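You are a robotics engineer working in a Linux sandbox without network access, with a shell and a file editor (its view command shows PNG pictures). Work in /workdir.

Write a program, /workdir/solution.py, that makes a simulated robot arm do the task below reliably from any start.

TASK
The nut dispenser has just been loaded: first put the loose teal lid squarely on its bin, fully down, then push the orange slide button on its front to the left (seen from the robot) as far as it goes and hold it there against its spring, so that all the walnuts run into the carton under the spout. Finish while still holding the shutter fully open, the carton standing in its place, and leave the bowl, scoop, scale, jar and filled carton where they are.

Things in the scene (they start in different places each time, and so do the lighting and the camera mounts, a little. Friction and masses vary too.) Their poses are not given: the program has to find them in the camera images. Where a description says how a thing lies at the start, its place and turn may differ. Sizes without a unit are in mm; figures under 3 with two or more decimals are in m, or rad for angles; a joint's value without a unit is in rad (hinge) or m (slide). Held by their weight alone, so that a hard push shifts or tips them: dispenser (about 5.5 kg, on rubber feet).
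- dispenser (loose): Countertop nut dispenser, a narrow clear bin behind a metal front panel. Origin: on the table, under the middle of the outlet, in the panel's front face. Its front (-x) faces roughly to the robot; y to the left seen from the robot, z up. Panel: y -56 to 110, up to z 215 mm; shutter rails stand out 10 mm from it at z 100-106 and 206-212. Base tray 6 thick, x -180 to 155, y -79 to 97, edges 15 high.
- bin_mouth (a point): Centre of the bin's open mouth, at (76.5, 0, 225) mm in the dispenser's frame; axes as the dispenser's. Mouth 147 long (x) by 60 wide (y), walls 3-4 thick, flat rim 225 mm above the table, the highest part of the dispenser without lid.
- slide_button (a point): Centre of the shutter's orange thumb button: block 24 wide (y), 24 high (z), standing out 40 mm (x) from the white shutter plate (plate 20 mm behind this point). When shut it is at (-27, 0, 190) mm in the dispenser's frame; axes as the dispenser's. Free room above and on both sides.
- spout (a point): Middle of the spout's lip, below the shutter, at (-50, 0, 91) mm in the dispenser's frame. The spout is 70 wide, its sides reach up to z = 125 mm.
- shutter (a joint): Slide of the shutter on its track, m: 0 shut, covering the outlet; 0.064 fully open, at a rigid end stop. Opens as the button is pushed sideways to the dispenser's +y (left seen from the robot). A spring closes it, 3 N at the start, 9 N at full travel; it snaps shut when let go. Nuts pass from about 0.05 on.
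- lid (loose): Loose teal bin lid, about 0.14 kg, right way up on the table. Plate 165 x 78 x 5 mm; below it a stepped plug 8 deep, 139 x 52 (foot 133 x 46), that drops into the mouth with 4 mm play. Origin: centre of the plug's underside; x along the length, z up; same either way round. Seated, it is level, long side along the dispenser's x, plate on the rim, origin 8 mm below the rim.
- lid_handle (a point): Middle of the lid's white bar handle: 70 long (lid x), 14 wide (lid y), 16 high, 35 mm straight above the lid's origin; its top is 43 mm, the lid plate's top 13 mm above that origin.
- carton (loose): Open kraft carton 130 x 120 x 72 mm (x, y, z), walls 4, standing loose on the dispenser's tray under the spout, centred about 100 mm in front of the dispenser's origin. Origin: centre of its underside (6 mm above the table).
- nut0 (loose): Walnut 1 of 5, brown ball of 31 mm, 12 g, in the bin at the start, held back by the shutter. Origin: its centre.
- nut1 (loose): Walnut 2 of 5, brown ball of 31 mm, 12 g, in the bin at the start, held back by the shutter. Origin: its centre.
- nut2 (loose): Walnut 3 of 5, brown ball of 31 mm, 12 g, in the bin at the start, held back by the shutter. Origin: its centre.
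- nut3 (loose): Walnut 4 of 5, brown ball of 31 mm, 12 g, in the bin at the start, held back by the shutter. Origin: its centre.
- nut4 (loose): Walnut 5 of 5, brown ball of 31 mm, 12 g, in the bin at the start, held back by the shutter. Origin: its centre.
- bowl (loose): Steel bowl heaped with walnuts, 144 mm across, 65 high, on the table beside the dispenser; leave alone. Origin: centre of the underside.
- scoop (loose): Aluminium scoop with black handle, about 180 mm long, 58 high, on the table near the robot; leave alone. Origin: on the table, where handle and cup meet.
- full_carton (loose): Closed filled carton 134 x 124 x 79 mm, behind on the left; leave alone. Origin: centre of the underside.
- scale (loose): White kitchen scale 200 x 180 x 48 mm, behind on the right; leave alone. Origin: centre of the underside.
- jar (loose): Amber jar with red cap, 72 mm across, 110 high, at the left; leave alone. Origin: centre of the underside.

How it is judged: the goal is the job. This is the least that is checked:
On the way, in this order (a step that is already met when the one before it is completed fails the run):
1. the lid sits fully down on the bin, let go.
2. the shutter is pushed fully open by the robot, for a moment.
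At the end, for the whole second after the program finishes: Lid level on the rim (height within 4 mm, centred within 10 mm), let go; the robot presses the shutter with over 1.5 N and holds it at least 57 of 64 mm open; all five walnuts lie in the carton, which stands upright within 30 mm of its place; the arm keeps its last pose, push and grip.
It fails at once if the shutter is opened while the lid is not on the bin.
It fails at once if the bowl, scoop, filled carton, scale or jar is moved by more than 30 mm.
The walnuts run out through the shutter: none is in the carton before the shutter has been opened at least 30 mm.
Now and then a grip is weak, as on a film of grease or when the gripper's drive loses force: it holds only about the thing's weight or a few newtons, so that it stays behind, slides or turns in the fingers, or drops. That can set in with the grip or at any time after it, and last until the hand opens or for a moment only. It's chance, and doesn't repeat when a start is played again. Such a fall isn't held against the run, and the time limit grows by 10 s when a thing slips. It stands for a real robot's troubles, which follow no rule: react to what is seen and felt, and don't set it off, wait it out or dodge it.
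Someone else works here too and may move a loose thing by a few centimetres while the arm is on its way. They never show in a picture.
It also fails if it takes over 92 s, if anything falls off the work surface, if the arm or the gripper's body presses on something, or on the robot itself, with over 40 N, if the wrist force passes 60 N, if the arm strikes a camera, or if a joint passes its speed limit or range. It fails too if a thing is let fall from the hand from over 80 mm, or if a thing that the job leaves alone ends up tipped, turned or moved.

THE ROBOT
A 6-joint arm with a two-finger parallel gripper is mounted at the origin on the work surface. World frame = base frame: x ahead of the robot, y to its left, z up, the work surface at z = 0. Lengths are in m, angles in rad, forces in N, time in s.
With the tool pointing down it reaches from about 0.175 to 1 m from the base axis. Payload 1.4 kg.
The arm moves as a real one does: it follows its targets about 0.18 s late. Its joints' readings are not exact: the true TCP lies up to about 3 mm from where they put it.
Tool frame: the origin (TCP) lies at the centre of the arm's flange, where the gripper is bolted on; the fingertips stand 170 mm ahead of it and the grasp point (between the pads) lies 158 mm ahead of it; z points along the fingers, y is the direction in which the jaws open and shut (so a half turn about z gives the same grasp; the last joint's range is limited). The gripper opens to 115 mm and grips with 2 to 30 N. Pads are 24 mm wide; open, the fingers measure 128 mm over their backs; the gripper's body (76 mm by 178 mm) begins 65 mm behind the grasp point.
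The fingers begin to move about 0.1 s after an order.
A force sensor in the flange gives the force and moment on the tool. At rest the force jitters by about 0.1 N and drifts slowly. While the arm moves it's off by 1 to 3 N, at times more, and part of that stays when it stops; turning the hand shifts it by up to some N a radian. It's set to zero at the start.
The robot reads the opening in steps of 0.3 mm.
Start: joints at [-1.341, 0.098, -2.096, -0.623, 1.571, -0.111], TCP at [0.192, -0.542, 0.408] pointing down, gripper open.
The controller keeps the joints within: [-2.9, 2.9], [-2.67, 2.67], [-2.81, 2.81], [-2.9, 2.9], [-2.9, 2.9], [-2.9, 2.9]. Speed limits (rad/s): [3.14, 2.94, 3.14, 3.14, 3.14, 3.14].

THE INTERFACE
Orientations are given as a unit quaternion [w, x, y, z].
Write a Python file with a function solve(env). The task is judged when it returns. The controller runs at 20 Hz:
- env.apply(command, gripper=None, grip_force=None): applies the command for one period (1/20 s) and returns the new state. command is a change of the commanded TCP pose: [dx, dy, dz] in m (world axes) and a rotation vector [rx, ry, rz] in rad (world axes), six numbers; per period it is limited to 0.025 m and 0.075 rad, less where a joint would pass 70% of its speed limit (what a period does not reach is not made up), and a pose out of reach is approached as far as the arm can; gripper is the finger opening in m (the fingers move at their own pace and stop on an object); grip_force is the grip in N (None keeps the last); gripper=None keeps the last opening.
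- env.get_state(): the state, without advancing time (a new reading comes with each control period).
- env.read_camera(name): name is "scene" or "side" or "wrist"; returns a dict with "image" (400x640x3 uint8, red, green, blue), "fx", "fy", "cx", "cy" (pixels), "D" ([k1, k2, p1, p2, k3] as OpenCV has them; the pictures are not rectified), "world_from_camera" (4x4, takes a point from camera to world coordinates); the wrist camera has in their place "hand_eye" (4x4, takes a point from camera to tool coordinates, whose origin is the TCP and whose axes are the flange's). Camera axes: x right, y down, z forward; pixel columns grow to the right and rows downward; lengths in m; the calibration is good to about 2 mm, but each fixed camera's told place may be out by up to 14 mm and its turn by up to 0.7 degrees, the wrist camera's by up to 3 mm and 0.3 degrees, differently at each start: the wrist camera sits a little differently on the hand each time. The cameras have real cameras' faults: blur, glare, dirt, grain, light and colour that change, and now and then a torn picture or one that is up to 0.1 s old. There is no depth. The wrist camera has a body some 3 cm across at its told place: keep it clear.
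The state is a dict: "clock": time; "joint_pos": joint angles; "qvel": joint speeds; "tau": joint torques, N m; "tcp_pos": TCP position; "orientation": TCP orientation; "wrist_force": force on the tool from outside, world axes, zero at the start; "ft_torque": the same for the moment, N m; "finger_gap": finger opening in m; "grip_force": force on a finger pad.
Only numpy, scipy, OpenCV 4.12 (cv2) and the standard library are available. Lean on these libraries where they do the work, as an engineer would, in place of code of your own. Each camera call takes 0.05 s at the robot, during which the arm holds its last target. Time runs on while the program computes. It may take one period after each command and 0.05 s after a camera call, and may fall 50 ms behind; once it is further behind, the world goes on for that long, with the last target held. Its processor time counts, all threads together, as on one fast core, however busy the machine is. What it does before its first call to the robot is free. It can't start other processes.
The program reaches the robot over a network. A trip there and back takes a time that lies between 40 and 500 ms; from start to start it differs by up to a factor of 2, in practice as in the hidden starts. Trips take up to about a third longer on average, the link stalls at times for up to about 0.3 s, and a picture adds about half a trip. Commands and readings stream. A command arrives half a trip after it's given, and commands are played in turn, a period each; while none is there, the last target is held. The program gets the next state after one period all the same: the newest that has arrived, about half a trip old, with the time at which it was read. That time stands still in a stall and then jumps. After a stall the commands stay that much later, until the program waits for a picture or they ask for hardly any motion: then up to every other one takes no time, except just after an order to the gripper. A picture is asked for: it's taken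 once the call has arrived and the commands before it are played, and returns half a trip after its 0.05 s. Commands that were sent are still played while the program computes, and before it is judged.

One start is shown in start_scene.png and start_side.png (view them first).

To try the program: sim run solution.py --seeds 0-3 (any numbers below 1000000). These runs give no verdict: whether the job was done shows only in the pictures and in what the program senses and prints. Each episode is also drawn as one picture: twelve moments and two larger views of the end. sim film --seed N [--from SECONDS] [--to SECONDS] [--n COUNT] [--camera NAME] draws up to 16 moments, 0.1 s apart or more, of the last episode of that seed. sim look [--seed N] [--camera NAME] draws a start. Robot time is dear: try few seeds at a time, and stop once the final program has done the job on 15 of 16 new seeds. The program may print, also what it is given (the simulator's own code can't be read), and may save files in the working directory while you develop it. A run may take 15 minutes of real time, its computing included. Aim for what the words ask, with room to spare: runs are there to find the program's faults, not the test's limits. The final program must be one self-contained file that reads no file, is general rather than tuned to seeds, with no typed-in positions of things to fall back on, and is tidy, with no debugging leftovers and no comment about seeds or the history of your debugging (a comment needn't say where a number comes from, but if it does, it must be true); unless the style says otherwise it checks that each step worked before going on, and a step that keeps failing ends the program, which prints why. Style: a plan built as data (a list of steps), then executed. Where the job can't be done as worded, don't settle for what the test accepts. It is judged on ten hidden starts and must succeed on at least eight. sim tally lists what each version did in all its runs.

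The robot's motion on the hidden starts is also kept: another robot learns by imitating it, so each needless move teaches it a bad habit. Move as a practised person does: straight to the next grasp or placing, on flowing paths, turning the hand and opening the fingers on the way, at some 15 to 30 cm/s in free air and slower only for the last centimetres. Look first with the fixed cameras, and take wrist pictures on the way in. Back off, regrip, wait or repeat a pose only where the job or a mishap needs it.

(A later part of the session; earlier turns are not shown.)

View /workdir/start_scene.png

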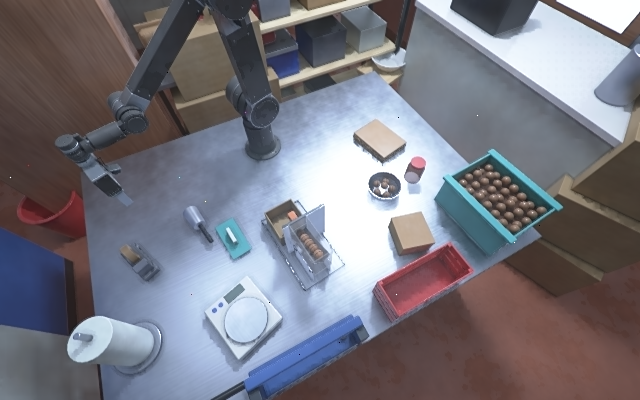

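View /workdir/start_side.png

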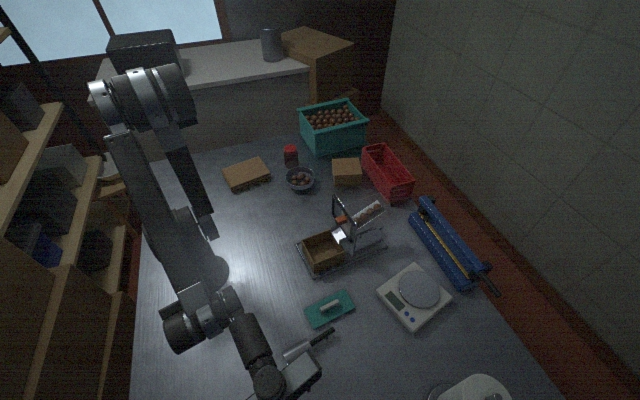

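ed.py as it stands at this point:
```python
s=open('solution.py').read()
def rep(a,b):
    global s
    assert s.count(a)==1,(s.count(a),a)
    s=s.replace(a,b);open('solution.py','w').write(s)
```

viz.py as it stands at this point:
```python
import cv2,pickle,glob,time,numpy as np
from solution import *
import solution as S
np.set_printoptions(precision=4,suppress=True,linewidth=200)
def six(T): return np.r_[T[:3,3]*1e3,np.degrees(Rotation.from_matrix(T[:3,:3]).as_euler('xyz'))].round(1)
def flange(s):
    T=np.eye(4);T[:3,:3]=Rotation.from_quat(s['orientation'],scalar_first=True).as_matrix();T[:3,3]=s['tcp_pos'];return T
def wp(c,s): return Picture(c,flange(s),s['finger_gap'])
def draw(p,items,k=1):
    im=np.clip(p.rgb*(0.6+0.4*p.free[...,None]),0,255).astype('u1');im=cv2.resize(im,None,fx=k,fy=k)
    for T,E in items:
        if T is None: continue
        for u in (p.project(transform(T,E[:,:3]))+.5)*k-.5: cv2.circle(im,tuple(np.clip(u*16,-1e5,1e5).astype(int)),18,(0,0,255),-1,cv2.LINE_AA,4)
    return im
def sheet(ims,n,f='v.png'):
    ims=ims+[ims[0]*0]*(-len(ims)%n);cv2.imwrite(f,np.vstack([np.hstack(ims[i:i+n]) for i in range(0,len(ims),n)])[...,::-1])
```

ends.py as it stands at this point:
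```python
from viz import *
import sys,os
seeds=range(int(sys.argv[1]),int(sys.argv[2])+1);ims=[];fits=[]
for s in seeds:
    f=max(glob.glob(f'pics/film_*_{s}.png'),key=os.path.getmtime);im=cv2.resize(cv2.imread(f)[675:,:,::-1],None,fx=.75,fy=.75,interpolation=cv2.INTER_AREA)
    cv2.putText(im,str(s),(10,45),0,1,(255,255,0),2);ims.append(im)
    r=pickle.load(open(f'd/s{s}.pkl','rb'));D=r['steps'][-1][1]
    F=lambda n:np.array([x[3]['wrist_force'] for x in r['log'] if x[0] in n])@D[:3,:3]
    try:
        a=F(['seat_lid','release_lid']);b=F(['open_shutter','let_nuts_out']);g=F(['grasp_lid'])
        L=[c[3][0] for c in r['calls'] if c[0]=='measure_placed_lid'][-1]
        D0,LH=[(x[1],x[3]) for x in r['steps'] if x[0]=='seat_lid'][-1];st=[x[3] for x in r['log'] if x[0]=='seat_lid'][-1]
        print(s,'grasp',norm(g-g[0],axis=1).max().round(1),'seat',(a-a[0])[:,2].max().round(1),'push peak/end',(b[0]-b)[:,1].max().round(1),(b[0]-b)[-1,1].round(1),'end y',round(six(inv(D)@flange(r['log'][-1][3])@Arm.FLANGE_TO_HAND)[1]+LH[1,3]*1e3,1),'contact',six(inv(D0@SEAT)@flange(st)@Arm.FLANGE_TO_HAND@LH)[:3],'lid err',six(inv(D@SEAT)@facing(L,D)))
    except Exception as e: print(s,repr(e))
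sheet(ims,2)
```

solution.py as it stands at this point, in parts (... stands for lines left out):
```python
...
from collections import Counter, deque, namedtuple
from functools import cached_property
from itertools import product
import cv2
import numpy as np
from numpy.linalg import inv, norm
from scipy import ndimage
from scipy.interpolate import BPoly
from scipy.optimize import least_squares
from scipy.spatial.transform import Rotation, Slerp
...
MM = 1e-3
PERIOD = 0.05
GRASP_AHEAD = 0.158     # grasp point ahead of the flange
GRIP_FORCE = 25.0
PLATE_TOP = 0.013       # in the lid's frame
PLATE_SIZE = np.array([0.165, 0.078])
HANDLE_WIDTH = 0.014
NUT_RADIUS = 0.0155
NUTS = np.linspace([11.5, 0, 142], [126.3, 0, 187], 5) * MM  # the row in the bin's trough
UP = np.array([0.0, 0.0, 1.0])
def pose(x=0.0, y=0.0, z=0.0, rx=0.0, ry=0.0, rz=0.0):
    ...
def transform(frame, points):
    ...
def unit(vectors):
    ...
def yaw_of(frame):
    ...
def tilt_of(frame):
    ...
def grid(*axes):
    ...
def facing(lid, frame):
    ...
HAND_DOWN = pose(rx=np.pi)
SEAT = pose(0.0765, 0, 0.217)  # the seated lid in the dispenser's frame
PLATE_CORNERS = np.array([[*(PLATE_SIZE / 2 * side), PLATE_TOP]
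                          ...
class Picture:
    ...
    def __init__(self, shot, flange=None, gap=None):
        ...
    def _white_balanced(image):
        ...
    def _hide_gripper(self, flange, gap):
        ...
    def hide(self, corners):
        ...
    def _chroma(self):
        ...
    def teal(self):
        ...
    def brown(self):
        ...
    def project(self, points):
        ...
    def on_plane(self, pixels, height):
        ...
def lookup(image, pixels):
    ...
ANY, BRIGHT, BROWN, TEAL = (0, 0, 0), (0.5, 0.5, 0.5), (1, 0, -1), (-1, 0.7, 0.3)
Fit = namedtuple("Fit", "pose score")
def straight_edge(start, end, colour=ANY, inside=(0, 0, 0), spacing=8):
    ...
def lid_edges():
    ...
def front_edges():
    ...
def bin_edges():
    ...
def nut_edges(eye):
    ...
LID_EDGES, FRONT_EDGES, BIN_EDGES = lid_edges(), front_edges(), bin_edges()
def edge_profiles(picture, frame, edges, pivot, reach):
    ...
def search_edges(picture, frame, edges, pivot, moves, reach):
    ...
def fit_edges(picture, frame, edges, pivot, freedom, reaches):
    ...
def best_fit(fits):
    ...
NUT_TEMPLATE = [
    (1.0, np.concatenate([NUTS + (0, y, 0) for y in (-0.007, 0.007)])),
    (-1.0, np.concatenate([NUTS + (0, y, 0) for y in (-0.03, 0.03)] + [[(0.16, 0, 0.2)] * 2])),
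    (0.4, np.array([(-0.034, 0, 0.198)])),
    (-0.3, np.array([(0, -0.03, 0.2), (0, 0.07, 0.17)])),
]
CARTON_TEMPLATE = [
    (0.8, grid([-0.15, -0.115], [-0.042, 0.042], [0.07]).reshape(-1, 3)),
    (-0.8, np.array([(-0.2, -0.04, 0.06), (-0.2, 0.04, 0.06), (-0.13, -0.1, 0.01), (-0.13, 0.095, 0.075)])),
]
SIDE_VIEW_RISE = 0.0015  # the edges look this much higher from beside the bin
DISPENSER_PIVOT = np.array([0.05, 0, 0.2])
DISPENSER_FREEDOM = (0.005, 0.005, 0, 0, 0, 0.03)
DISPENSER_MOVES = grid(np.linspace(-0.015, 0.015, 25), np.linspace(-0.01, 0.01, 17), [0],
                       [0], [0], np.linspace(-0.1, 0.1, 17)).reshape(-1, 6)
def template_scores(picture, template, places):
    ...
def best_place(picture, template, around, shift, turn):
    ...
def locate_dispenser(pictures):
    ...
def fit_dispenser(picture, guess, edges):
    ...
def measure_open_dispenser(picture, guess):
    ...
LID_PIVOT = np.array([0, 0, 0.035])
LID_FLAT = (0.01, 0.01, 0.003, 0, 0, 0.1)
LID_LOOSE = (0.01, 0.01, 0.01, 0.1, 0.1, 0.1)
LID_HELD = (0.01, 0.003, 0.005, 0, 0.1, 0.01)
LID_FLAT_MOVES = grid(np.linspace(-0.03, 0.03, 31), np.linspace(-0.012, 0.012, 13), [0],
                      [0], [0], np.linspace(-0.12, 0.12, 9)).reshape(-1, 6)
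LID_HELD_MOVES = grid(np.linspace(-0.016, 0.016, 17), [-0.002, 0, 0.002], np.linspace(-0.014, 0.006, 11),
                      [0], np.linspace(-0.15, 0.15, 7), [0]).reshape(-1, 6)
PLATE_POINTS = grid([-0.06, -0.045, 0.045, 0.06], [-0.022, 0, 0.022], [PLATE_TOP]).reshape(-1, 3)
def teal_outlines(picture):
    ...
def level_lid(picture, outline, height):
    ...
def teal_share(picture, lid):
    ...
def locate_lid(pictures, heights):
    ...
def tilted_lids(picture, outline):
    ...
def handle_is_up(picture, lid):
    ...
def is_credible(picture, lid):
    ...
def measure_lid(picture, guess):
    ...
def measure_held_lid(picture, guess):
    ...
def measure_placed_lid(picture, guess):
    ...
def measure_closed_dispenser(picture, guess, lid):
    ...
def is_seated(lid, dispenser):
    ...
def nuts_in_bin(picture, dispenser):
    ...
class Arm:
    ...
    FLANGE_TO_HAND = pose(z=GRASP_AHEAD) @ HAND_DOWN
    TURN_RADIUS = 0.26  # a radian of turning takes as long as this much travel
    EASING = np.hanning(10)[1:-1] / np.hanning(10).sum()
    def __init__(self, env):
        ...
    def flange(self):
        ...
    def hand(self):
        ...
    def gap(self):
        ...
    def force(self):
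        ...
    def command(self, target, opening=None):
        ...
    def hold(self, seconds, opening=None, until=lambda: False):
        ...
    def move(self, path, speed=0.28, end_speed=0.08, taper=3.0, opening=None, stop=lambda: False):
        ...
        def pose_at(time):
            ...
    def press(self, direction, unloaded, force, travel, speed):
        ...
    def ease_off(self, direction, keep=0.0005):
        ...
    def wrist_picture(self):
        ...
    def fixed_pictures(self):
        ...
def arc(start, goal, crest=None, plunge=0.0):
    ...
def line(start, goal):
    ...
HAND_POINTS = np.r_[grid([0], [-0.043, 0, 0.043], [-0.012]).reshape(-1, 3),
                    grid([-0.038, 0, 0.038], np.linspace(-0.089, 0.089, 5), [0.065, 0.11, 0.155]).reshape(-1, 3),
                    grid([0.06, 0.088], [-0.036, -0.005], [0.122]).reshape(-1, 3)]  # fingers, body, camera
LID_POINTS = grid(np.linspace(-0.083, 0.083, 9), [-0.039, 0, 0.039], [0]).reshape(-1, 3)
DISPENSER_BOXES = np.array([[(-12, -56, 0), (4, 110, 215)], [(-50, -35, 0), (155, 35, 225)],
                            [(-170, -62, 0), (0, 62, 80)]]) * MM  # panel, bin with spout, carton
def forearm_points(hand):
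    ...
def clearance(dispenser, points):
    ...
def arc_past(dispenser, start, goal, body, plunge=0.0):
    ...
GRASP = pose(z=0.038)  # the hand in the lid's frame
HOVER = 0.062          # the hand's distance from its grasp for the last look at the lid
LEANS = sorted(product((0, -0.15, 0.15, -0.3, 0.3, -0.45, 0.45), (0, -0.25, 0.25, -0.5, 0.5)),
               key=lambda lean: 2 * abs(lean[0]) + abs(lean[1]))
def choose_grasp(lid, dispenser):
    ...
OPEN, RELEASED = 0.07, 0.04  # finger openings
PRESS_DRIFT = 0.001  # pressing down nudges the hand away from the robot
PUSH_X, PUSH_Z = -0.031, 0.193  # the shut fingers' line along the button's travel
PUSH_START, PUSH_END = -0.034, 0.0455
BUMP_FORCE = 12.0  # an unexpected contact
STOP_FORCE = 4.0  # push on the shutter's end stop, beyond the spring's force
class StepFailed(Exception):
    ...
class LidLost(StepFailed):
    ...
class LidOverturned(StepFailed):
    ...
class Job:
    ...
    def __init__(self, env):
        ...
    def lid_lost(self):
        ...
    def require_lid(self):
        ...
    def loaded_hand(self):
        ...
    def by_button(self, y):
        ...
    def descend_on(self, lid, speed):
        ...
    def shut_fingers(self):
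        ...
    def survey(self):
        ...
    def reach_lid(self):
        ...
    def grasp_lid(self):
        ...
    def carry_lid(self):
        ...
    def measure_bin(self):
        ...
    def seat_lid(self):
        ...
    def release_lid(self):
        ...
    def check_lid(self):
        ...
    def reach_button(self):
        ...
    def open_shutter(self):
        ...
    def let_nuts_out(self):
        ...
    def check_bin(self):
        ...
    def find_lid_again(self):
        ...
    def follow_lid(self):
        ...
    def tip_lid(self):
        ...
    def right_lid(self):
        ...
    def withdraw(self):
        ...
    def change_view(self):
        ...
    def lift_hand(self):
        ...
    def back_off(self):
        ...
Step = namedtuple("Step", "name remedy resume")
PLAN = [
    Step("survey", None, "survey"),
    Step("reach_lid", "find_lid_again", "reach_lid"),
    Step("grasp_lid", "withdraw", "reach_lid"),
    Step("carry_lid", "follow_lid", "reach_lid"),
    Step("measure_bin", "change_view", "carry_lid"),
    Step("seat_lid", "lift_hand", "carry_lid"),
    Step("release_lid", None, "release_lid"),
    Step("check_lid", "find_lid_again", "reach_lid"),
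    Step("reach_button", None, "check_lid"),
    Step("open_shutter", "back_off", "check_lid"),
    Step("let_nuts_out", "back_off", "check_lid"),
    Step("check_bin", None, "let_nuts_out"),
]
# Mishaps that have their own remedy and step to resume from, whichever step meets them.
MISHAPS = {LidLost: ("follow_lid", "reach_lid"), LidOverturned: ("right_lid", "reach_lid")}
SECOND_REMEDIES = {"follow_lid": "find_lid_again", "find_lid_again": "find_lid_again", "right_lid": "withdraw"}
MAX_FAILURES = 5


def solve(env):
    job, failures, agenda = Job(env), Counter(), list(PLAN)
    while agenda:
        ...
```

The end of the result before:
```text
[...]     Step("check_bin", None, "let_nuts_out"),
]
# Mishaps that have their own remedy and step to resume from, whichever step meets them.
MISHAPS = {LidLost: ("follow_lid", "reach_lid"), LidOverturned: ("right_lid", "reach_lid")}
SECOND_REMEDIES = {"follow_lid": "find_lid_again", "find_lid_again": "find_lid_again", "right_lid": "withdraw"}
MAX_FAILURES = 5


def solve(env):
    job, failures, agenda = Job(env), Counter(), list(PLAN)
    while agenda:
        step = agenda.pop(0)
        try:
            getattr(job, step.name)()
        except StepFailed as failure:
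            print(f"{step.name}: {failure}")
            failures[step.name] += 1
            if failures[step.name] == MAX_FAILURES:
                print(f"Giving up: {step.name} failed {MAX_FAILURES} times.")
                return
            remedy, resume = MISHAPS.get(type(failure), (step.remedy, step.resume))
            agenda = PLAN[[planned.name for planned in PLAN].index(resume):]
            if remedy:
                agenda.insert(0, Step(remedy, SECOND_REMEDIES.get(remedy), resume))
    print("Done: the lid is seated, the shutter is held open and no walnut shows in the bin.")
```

```bash
cd /workdir; python3 - <<'E'
from ed import rep
rep("SECOND_REMEDIES = ","# What to do when a remedy itself fails.\nSECOND_REMEDIES = ")
E
cat > e2.py <<'E'
from viz import *
import sys,os
ims=[]
for s in range(int(sys.argv[1]),int(sys.argv[2])+1):
    f=cv2.imread(max(glob.glob(f'pics/film_*_{s}.png'),key=os.path.getmtime))[675:,:,::-1]
    im=np.hstack([f[70:430,:600],cv2.resize(f[140:320,830:1010],None,fx=2,fy=2,interpolation=2)]);im=(255*(im/255)**.7).astype('u1')
    cv2.putText(im,str(s),(10,35),0,1,(255,255,0),2);ims.append(im)
sheet(ims,2)
E
sim run solution.py --seeds 100-107 | grep -v -e drawn -e printed; python3 e2.py 100 107
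```

View /workdir/v.png

```text
seed 100: ran (19.12 s, 0.24 s of it while the program computed)
  peaks (forces smoothed over 0.04 s; joint_speed as a share of its limit): {'wrist_N': 16.63, 'joint_speed': 0.22}
    Done: the lid is seated, the shutter is held open and no walnut shows in the bin.
seed 101: ran (22.0 s, 0.17 s of it while the program computed)
  peaks (forces smoothed over 0.04 s; joint_speed as a share of its limit): {'wrist_N': 16.33, 'joint_speed': 0.29}
    Done: the lid is seated, the shutter is held open and no walnut shows in the bin.
seed 102: ran (22.1 s, 0.29 s of it while the program computed)
  peaks (forces smoothed over 0.04 s; joint_speed as a share of its limit): {'wrist_N': 16.18, 'joint_speed': 0.23}; upsets: ['lid was moved 26 mm at 4.0 s']
    Done: the lid is seated, the shutter is held open and no walnut shows in the bin.
seed 103: ran (22.43 s, 0.24 s of it while the program computed)
  peaks (forces smoothed over 0.04 s; joint_speed as a share of its limit): {'wrist_N': 22.26, 'joint_speed': 0.27}; upsets: ['lid was moved 18 mm at 4.4 s']
    Done: the lid is seated, the shutter is held open and no walnut shows in the bin.
seed 104: ran (19.11 s, 0.23 s of it while the program computed)
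  peaks (forces smoothed over 0.04 s; joint_speed as a share of its limit): {'wrist_N': 16.21, 'joint_speed': 0.39}
    Done: the lid is seated, the shutter is held open and no walnut shows in the bin.
seed 105: ran (21.17 s, 0.23 s of it while the program computed)
  peaks (forces smoothed over 0.04 s; joint_speed as a share of its limit): {'wrist_N': 16.08, 'joint_speed': 0.23}; upsets: ['lid was moved 29 mm at 3.8 s']
    Done: the lid is seated, the shutter is held open and no walnut shows in the bin.
seed 106: ran (23.64 s, 0.29 s of it while the program computed)
  peaks (forces smoothed over 0.04 s; joint_speed as a share of its limit): {'wrist_N': 16.38, 'joint_speed': 0.38}
    carry_lid: the lid slipped out of the fingers
    Done: the lid is seated, the shutter is held open and no walnut shows in the bin.
seed 107: ran (18.82 s, 0.24 s of it while the program computed)
  peaks (forces smoothed over 0.04 s; joint_speed as a share of its limit): {'wrist_N': 15.39, 'joint_speed': 0.2}
    Done: the lid is seated, the shutter is held open and no walnut shows in the bin.
8 run
```

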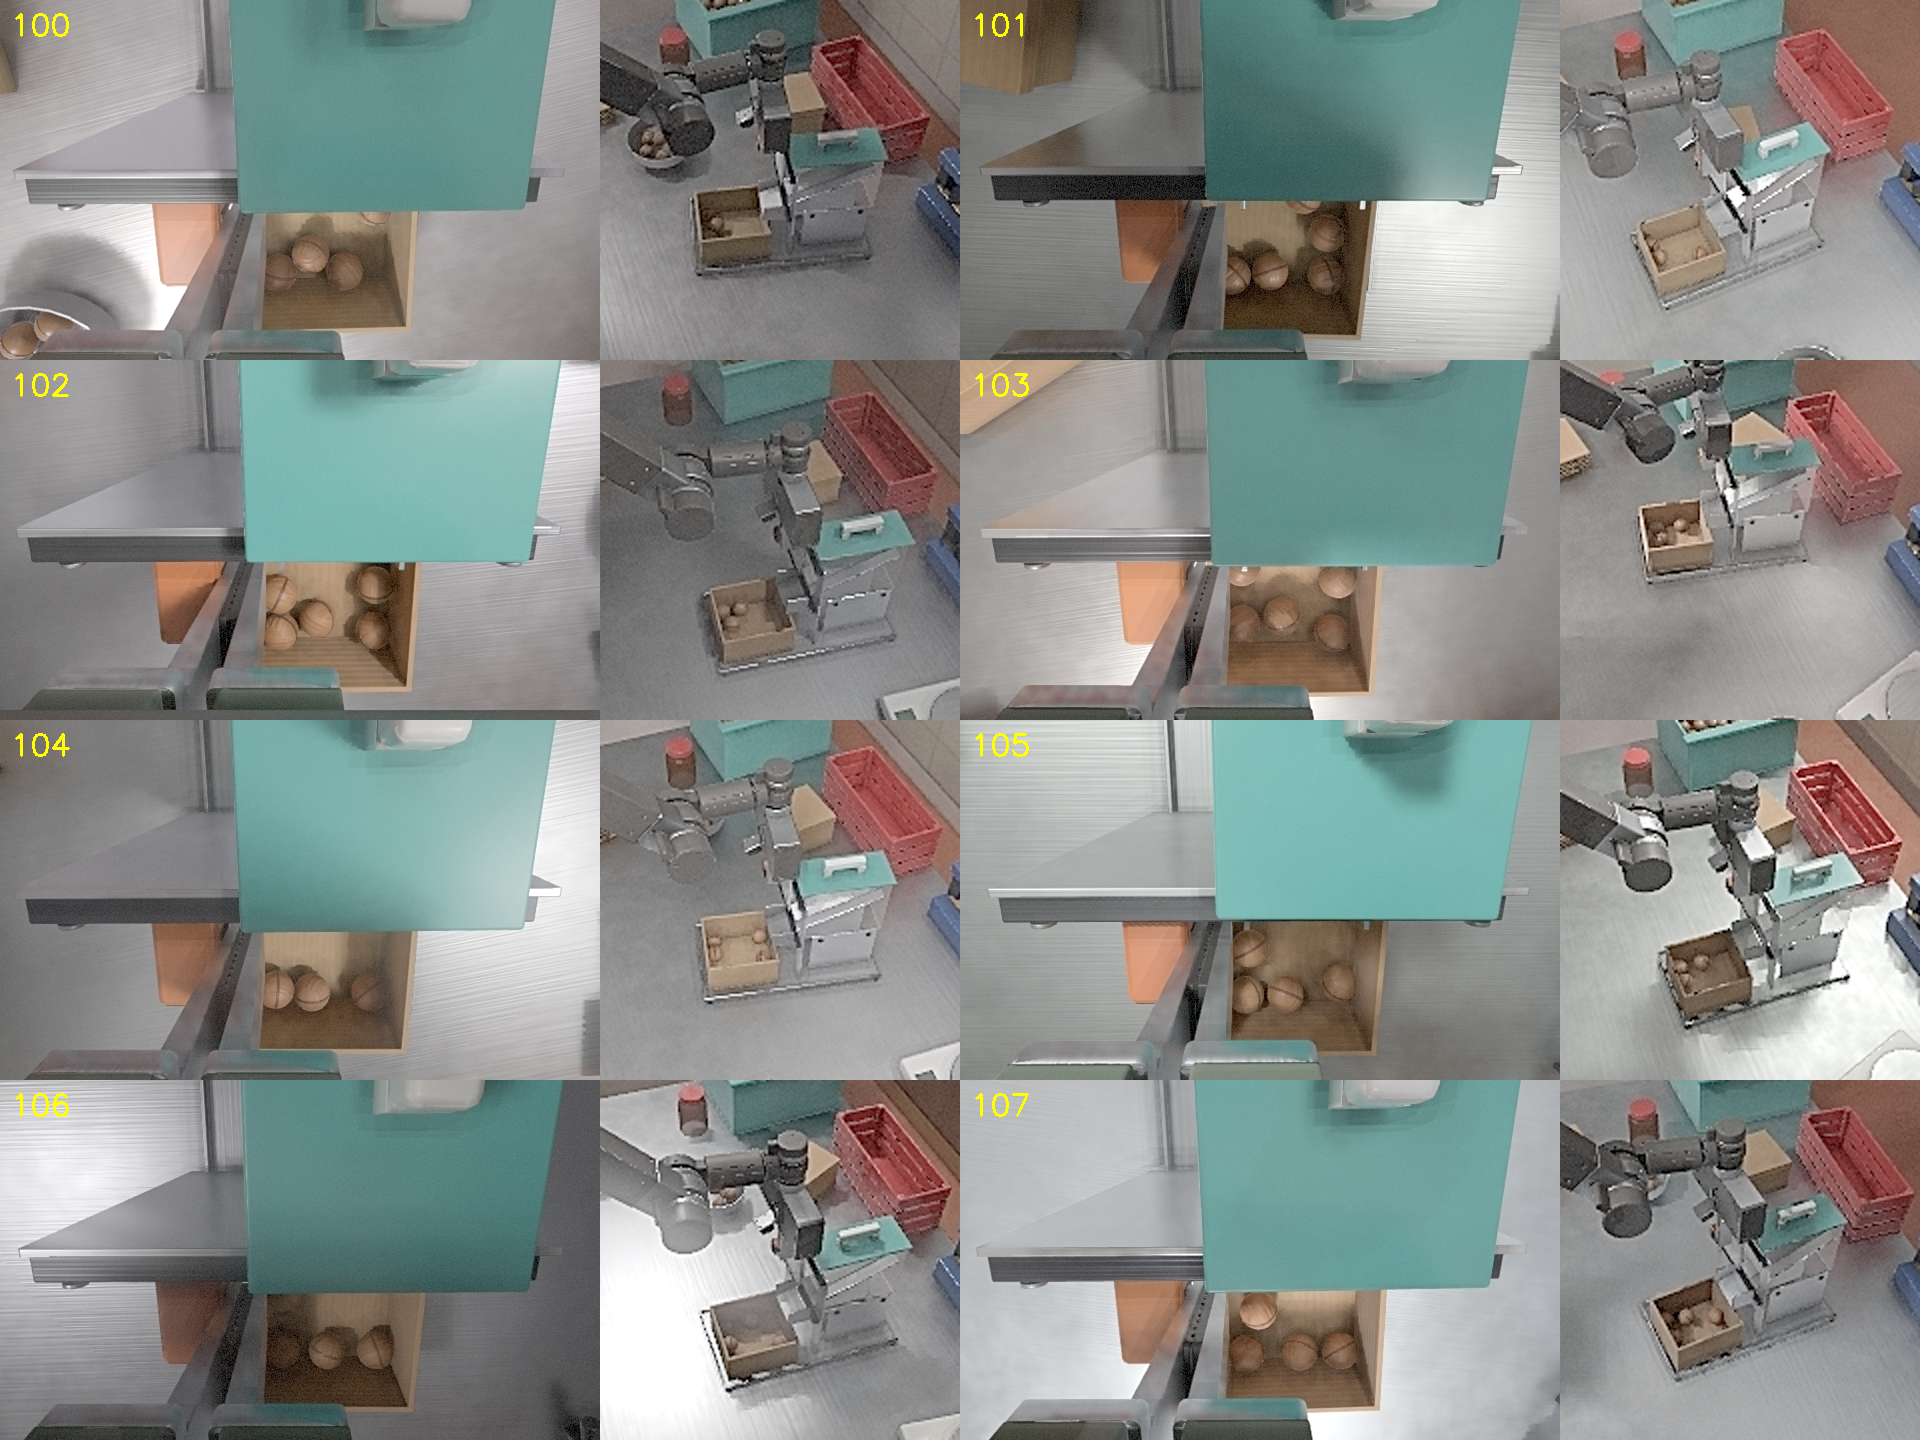

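```bash
cd /workdir; sim run solution.py --seeds 108-115 | grep -v -e drawn -e printed; python3 e2.py 108 115; f=$(sim film --seed 100 --from 14.6 --to 16.4 --n 16 --camera wrist | grep -o '/workdir.*png'); cp $f v2.png; sim tally | tail -3
```

View /workdir/v.png

View /workdir/v2.png

```text
seed 108: ran (24.36 s, 0.31 s of it while the program computed)
  peaks (forces smoothed over 0.04 s; joint_speed as a share of its limit): {'wrist_N': 17.01, 'joint_speed': 0.21}; upsets: ['lid was moved 27 mm at 2.2 s']
    carry_lid: the lid slipped out of the fingers
    Done: the lid is seated, the shutter is held open and no walnut shows in the bin.
seed 109: ran (23.11 s, 0.64 s of it while the program computed)
  peaks (forces smoothed over 0.04 s; joint_speed as a share of its limit): {'wrist_N': 19.14, 'joint_speed': 0.29}
    Done: the lid is seated, the shutter is held open and no walnut shows in the bin.
seed 110: ran (20.32 s, 0.38 s of it while the program computed)
  peaks (forces smoothed over 0.04 s; joint_speed as a share of its limit): {'wrist_N': 17.64, 'joint_speed': 0.24}
    Done: the lid is seated, the shutter is held open and no walnut shows in the bin.
seed 111: ran (21.49 s, 0.37 s of it while the program computed)
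  peaks (forces smoothed over 0.04 s; joint_speed as a share of its limit): {'wrist_N': 16.88, 'joint_speed': 0.34}
    Done: the lid is seated, the shutter is held open and no walnut shows in the bin.
seed 112: ran (20.37 s, 0.3 s of it while the program computed)
  peaks (forces smoothed over 0.04 s; joint_speed as a share of its limit): {'wrist_N': 16.59, 'joint_speed': 0.34}
    Done: the lid is seated, the shutter is held open and no walnut shows in the bin.
seed 113: ran (18.46 s, 0.29 s of it while the program computed)
  peaks (forces smoothed over 0.04 s; joint_speed as a share of its limit): {'wrist_N': 15.81, 'joint_speed': 0.26}
    Done: the lid is seated, the shutter is held open and no walnut shows in the bin.
seed 114: ran (21.22 s, 0.3 s of it while the program computed)
  peaks (forces smoothed over 0.04 s; joint_speed as a share of its limit): {'wrist_N': 17.18, 'joint_speed': 0.4}
    Done: the lid is seated, the shutter is held open and no walnut shows in the bin.
seed 115: ran (18.9 s, 0.31 s of it while the program computed)
  peaks (forces smoothed over 0.04 s; joint_speed as a share of its limit): {'wrist_N': 15.33, 'joint_speed': 0.23}
    Done: the lid is seated, the shutter is held open and no walnut shows in the bin.
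8 run
version 17, dev.py: 1 runs, on seeds 18; peak wrist force 2 N, highest fall 97 mm, largest shift of a thing to be left alone 0 mm
version 18, dev.py: 1 runs, on seeds 21; peak wrist force 17 N, highest fall 100 mm, largest shift of a thing to be left alone 6 mm
version 19, solution.py as it stands: 16 runs, on seeds 100-115; peak wrist force 22 N, highest fall 66 mm, largest shift of a thing to be left alone 27 mm
```

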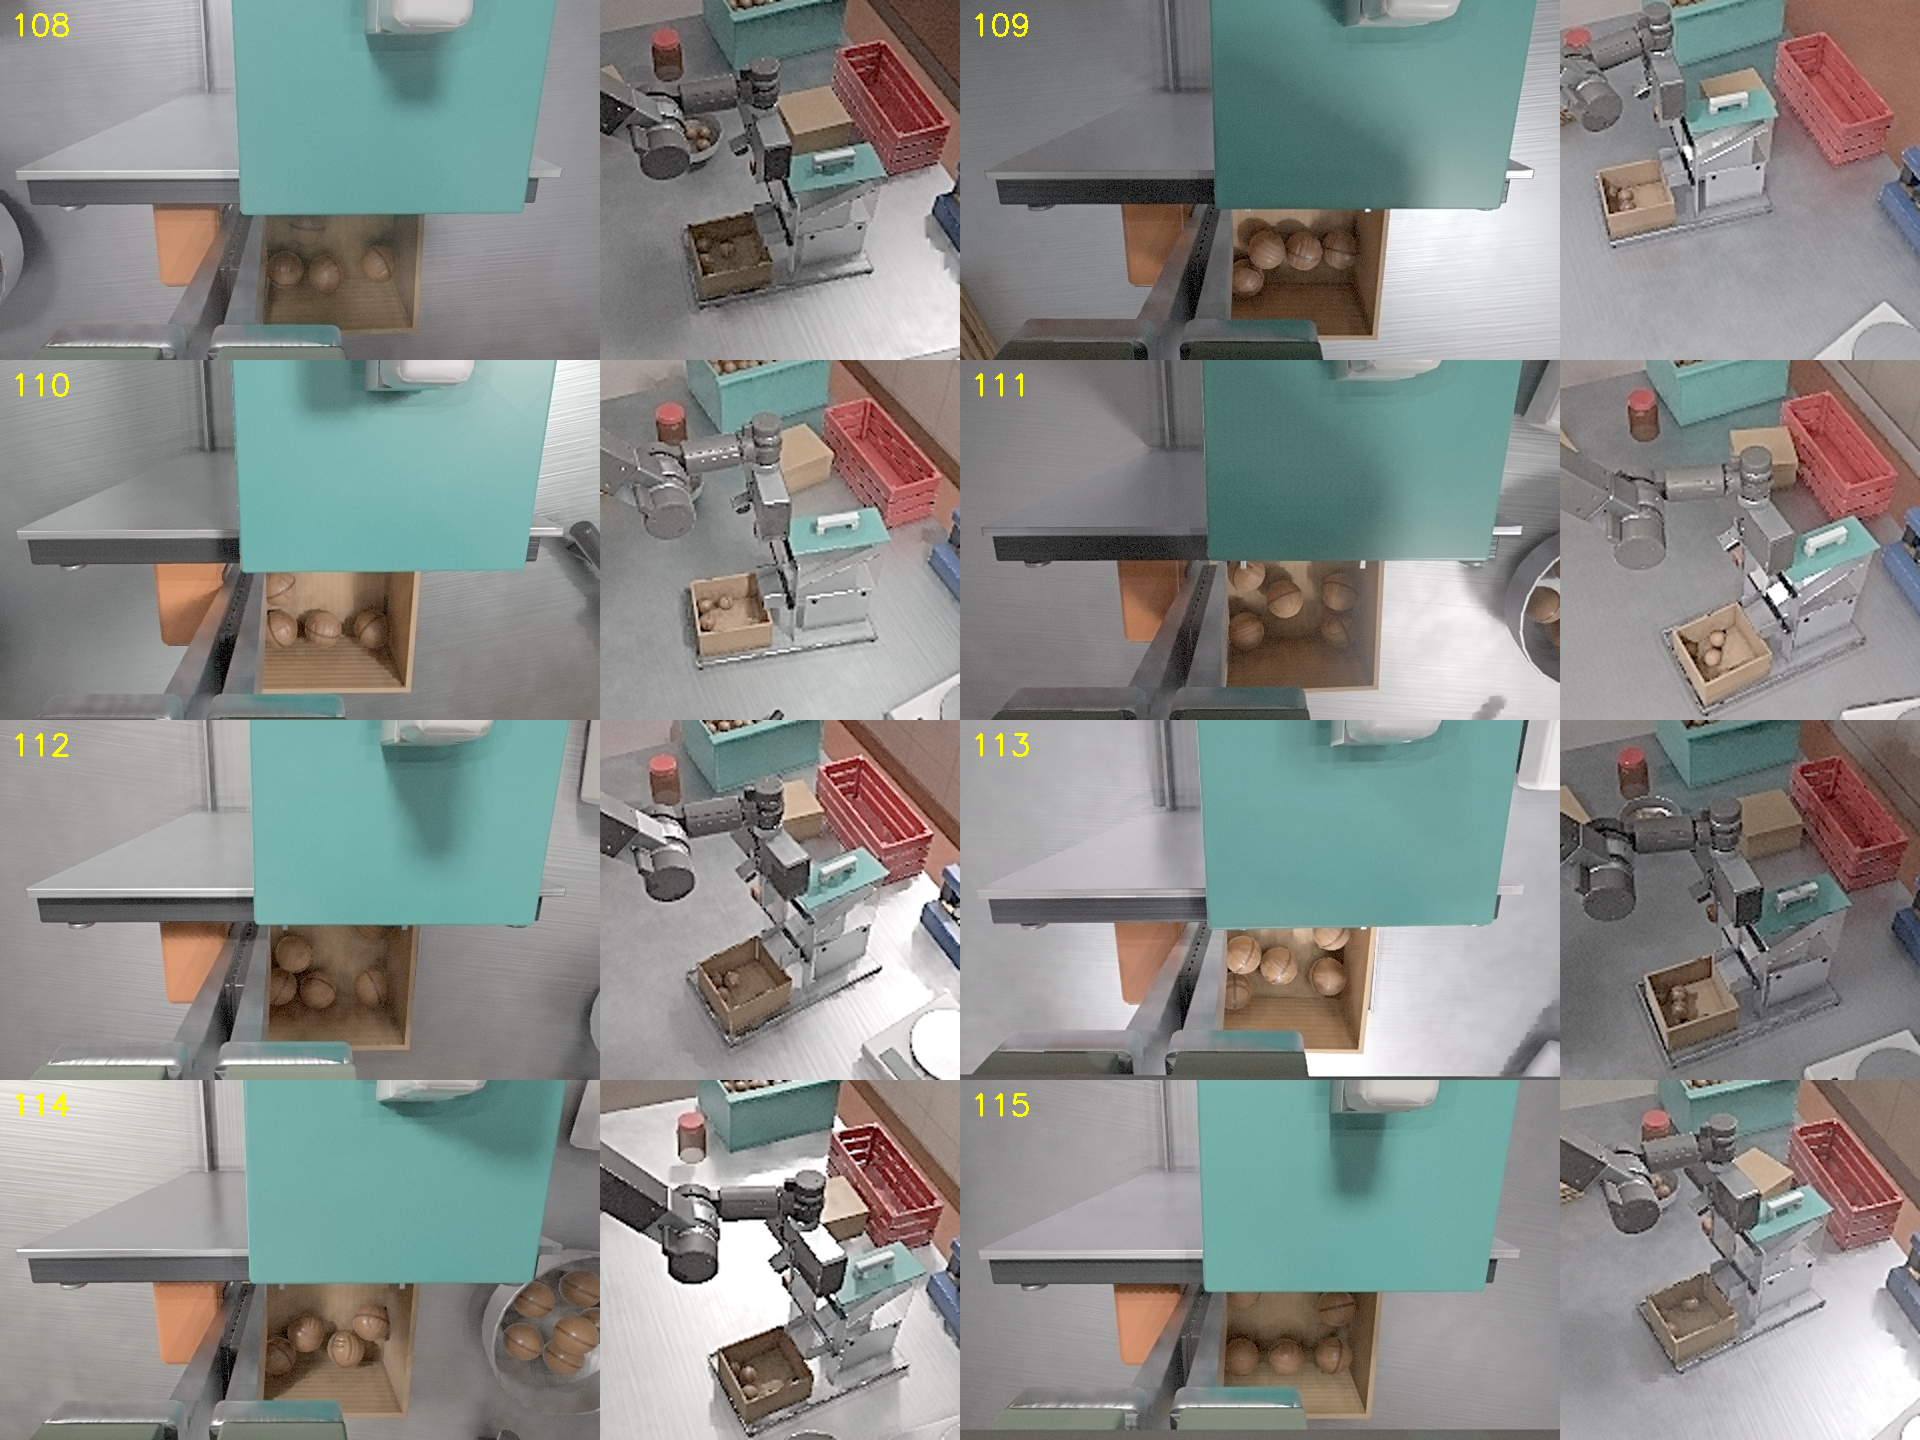

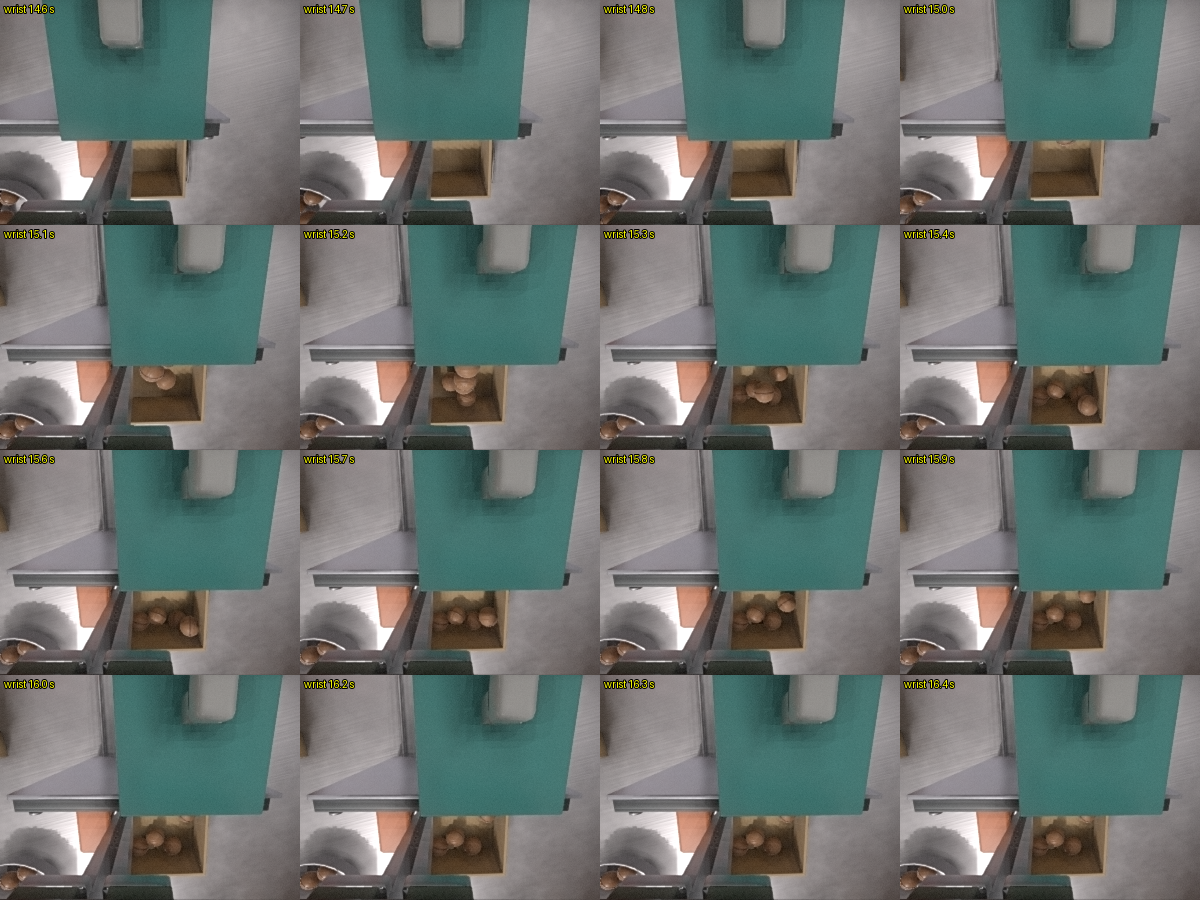

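```bash
cd /workdir; sim tally; python3 -c "
from viz import *
import os
ims=[]
for s in range(100,116):
    f=cv2.imread(max(glob.glob(f'pics/film_3[12]_{s}.png')+glob.glob(f'pics/film_*_{s}.png'),key=lambda f:cv2.imread(f).shape[0]),0)
    A=f[:225,:300];B=f[450:675,900:]
    ims.append(cv2.resize(np.dstack([A,B,B])[55:205,60:250],None,fx=2.5,fy=2.5,interpolation=2));cv2.putText(ims[-1],str(s),(10,35),0,1,(255,255,0),2)
sheet(ims,4)"
```

View /workdir/v.png

```text
versions 1-7: 19 runs
version 8, dev.py: 1 runs, on seeds 16; peak wrist force 38 N, highest fall 214 mm, largest shift of a thing to be left alone 46 mm
version 9, dev.py: 1 runs, on seeds 17; peak wrist force 3 N, highest fall 118 mm, largest shift of a thing to be left alone 0 mm
version 10, dev.py: 1 runs, on seeds 17; peak wrist force 60 N, highest fall 107 mm, largest shift of a thing to be left alone 1 mm
version 11, dev.py: 1 runs, on seeds 16; peak wrist force 23 N, highest fall 225 mm, largest shift of a thing to be left alone 7 mm
version 12, dev.py: 1 runs, on seeds 17; peak wrist force 40 N, highest fall 107 mm, largest shift of a thing to be left alone 4 mm
version 13, dev.py: 1 runs, on seeds 16; peak wrist force 4 N, highest fall 208 mm, largest shift of a thing to be left alone 0 mm
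version 14, dev.py: 1 runs, on seeds 16; peak wrist force 12 N, highest fall 208 mm, largest shift of a thing to be left alone 0 mm
version 15, dev.py: 1 runs, on seeds 18; peak wrist force 60 N, highest fall 23 mm, largest shift of a thing to be left alone 2 mm
version 16, dev.py: 1 runs, on seeds 20; peak wrist force 16 N, highest fall 210 mm, largest shift of a thing to be left alone 6 mm
version 17, dev.py: 1 runs, on seeds 18; peak wrist force 2 N, highest fall 97 mm, largest shift of a thing to be left alone 0 mm
version 18, dev.py: 1 runs, on seeds 21; peak wrist force 17 N, highest fall 100 mm, largest shift of a thing to be left alone 6 mm
version 19, solution.py as it stands: 16 runs, on seeds 100-115; peak wrist force 22 N, highest fall 66 mm, largest shift of a thing to be left alone 27 mm
```

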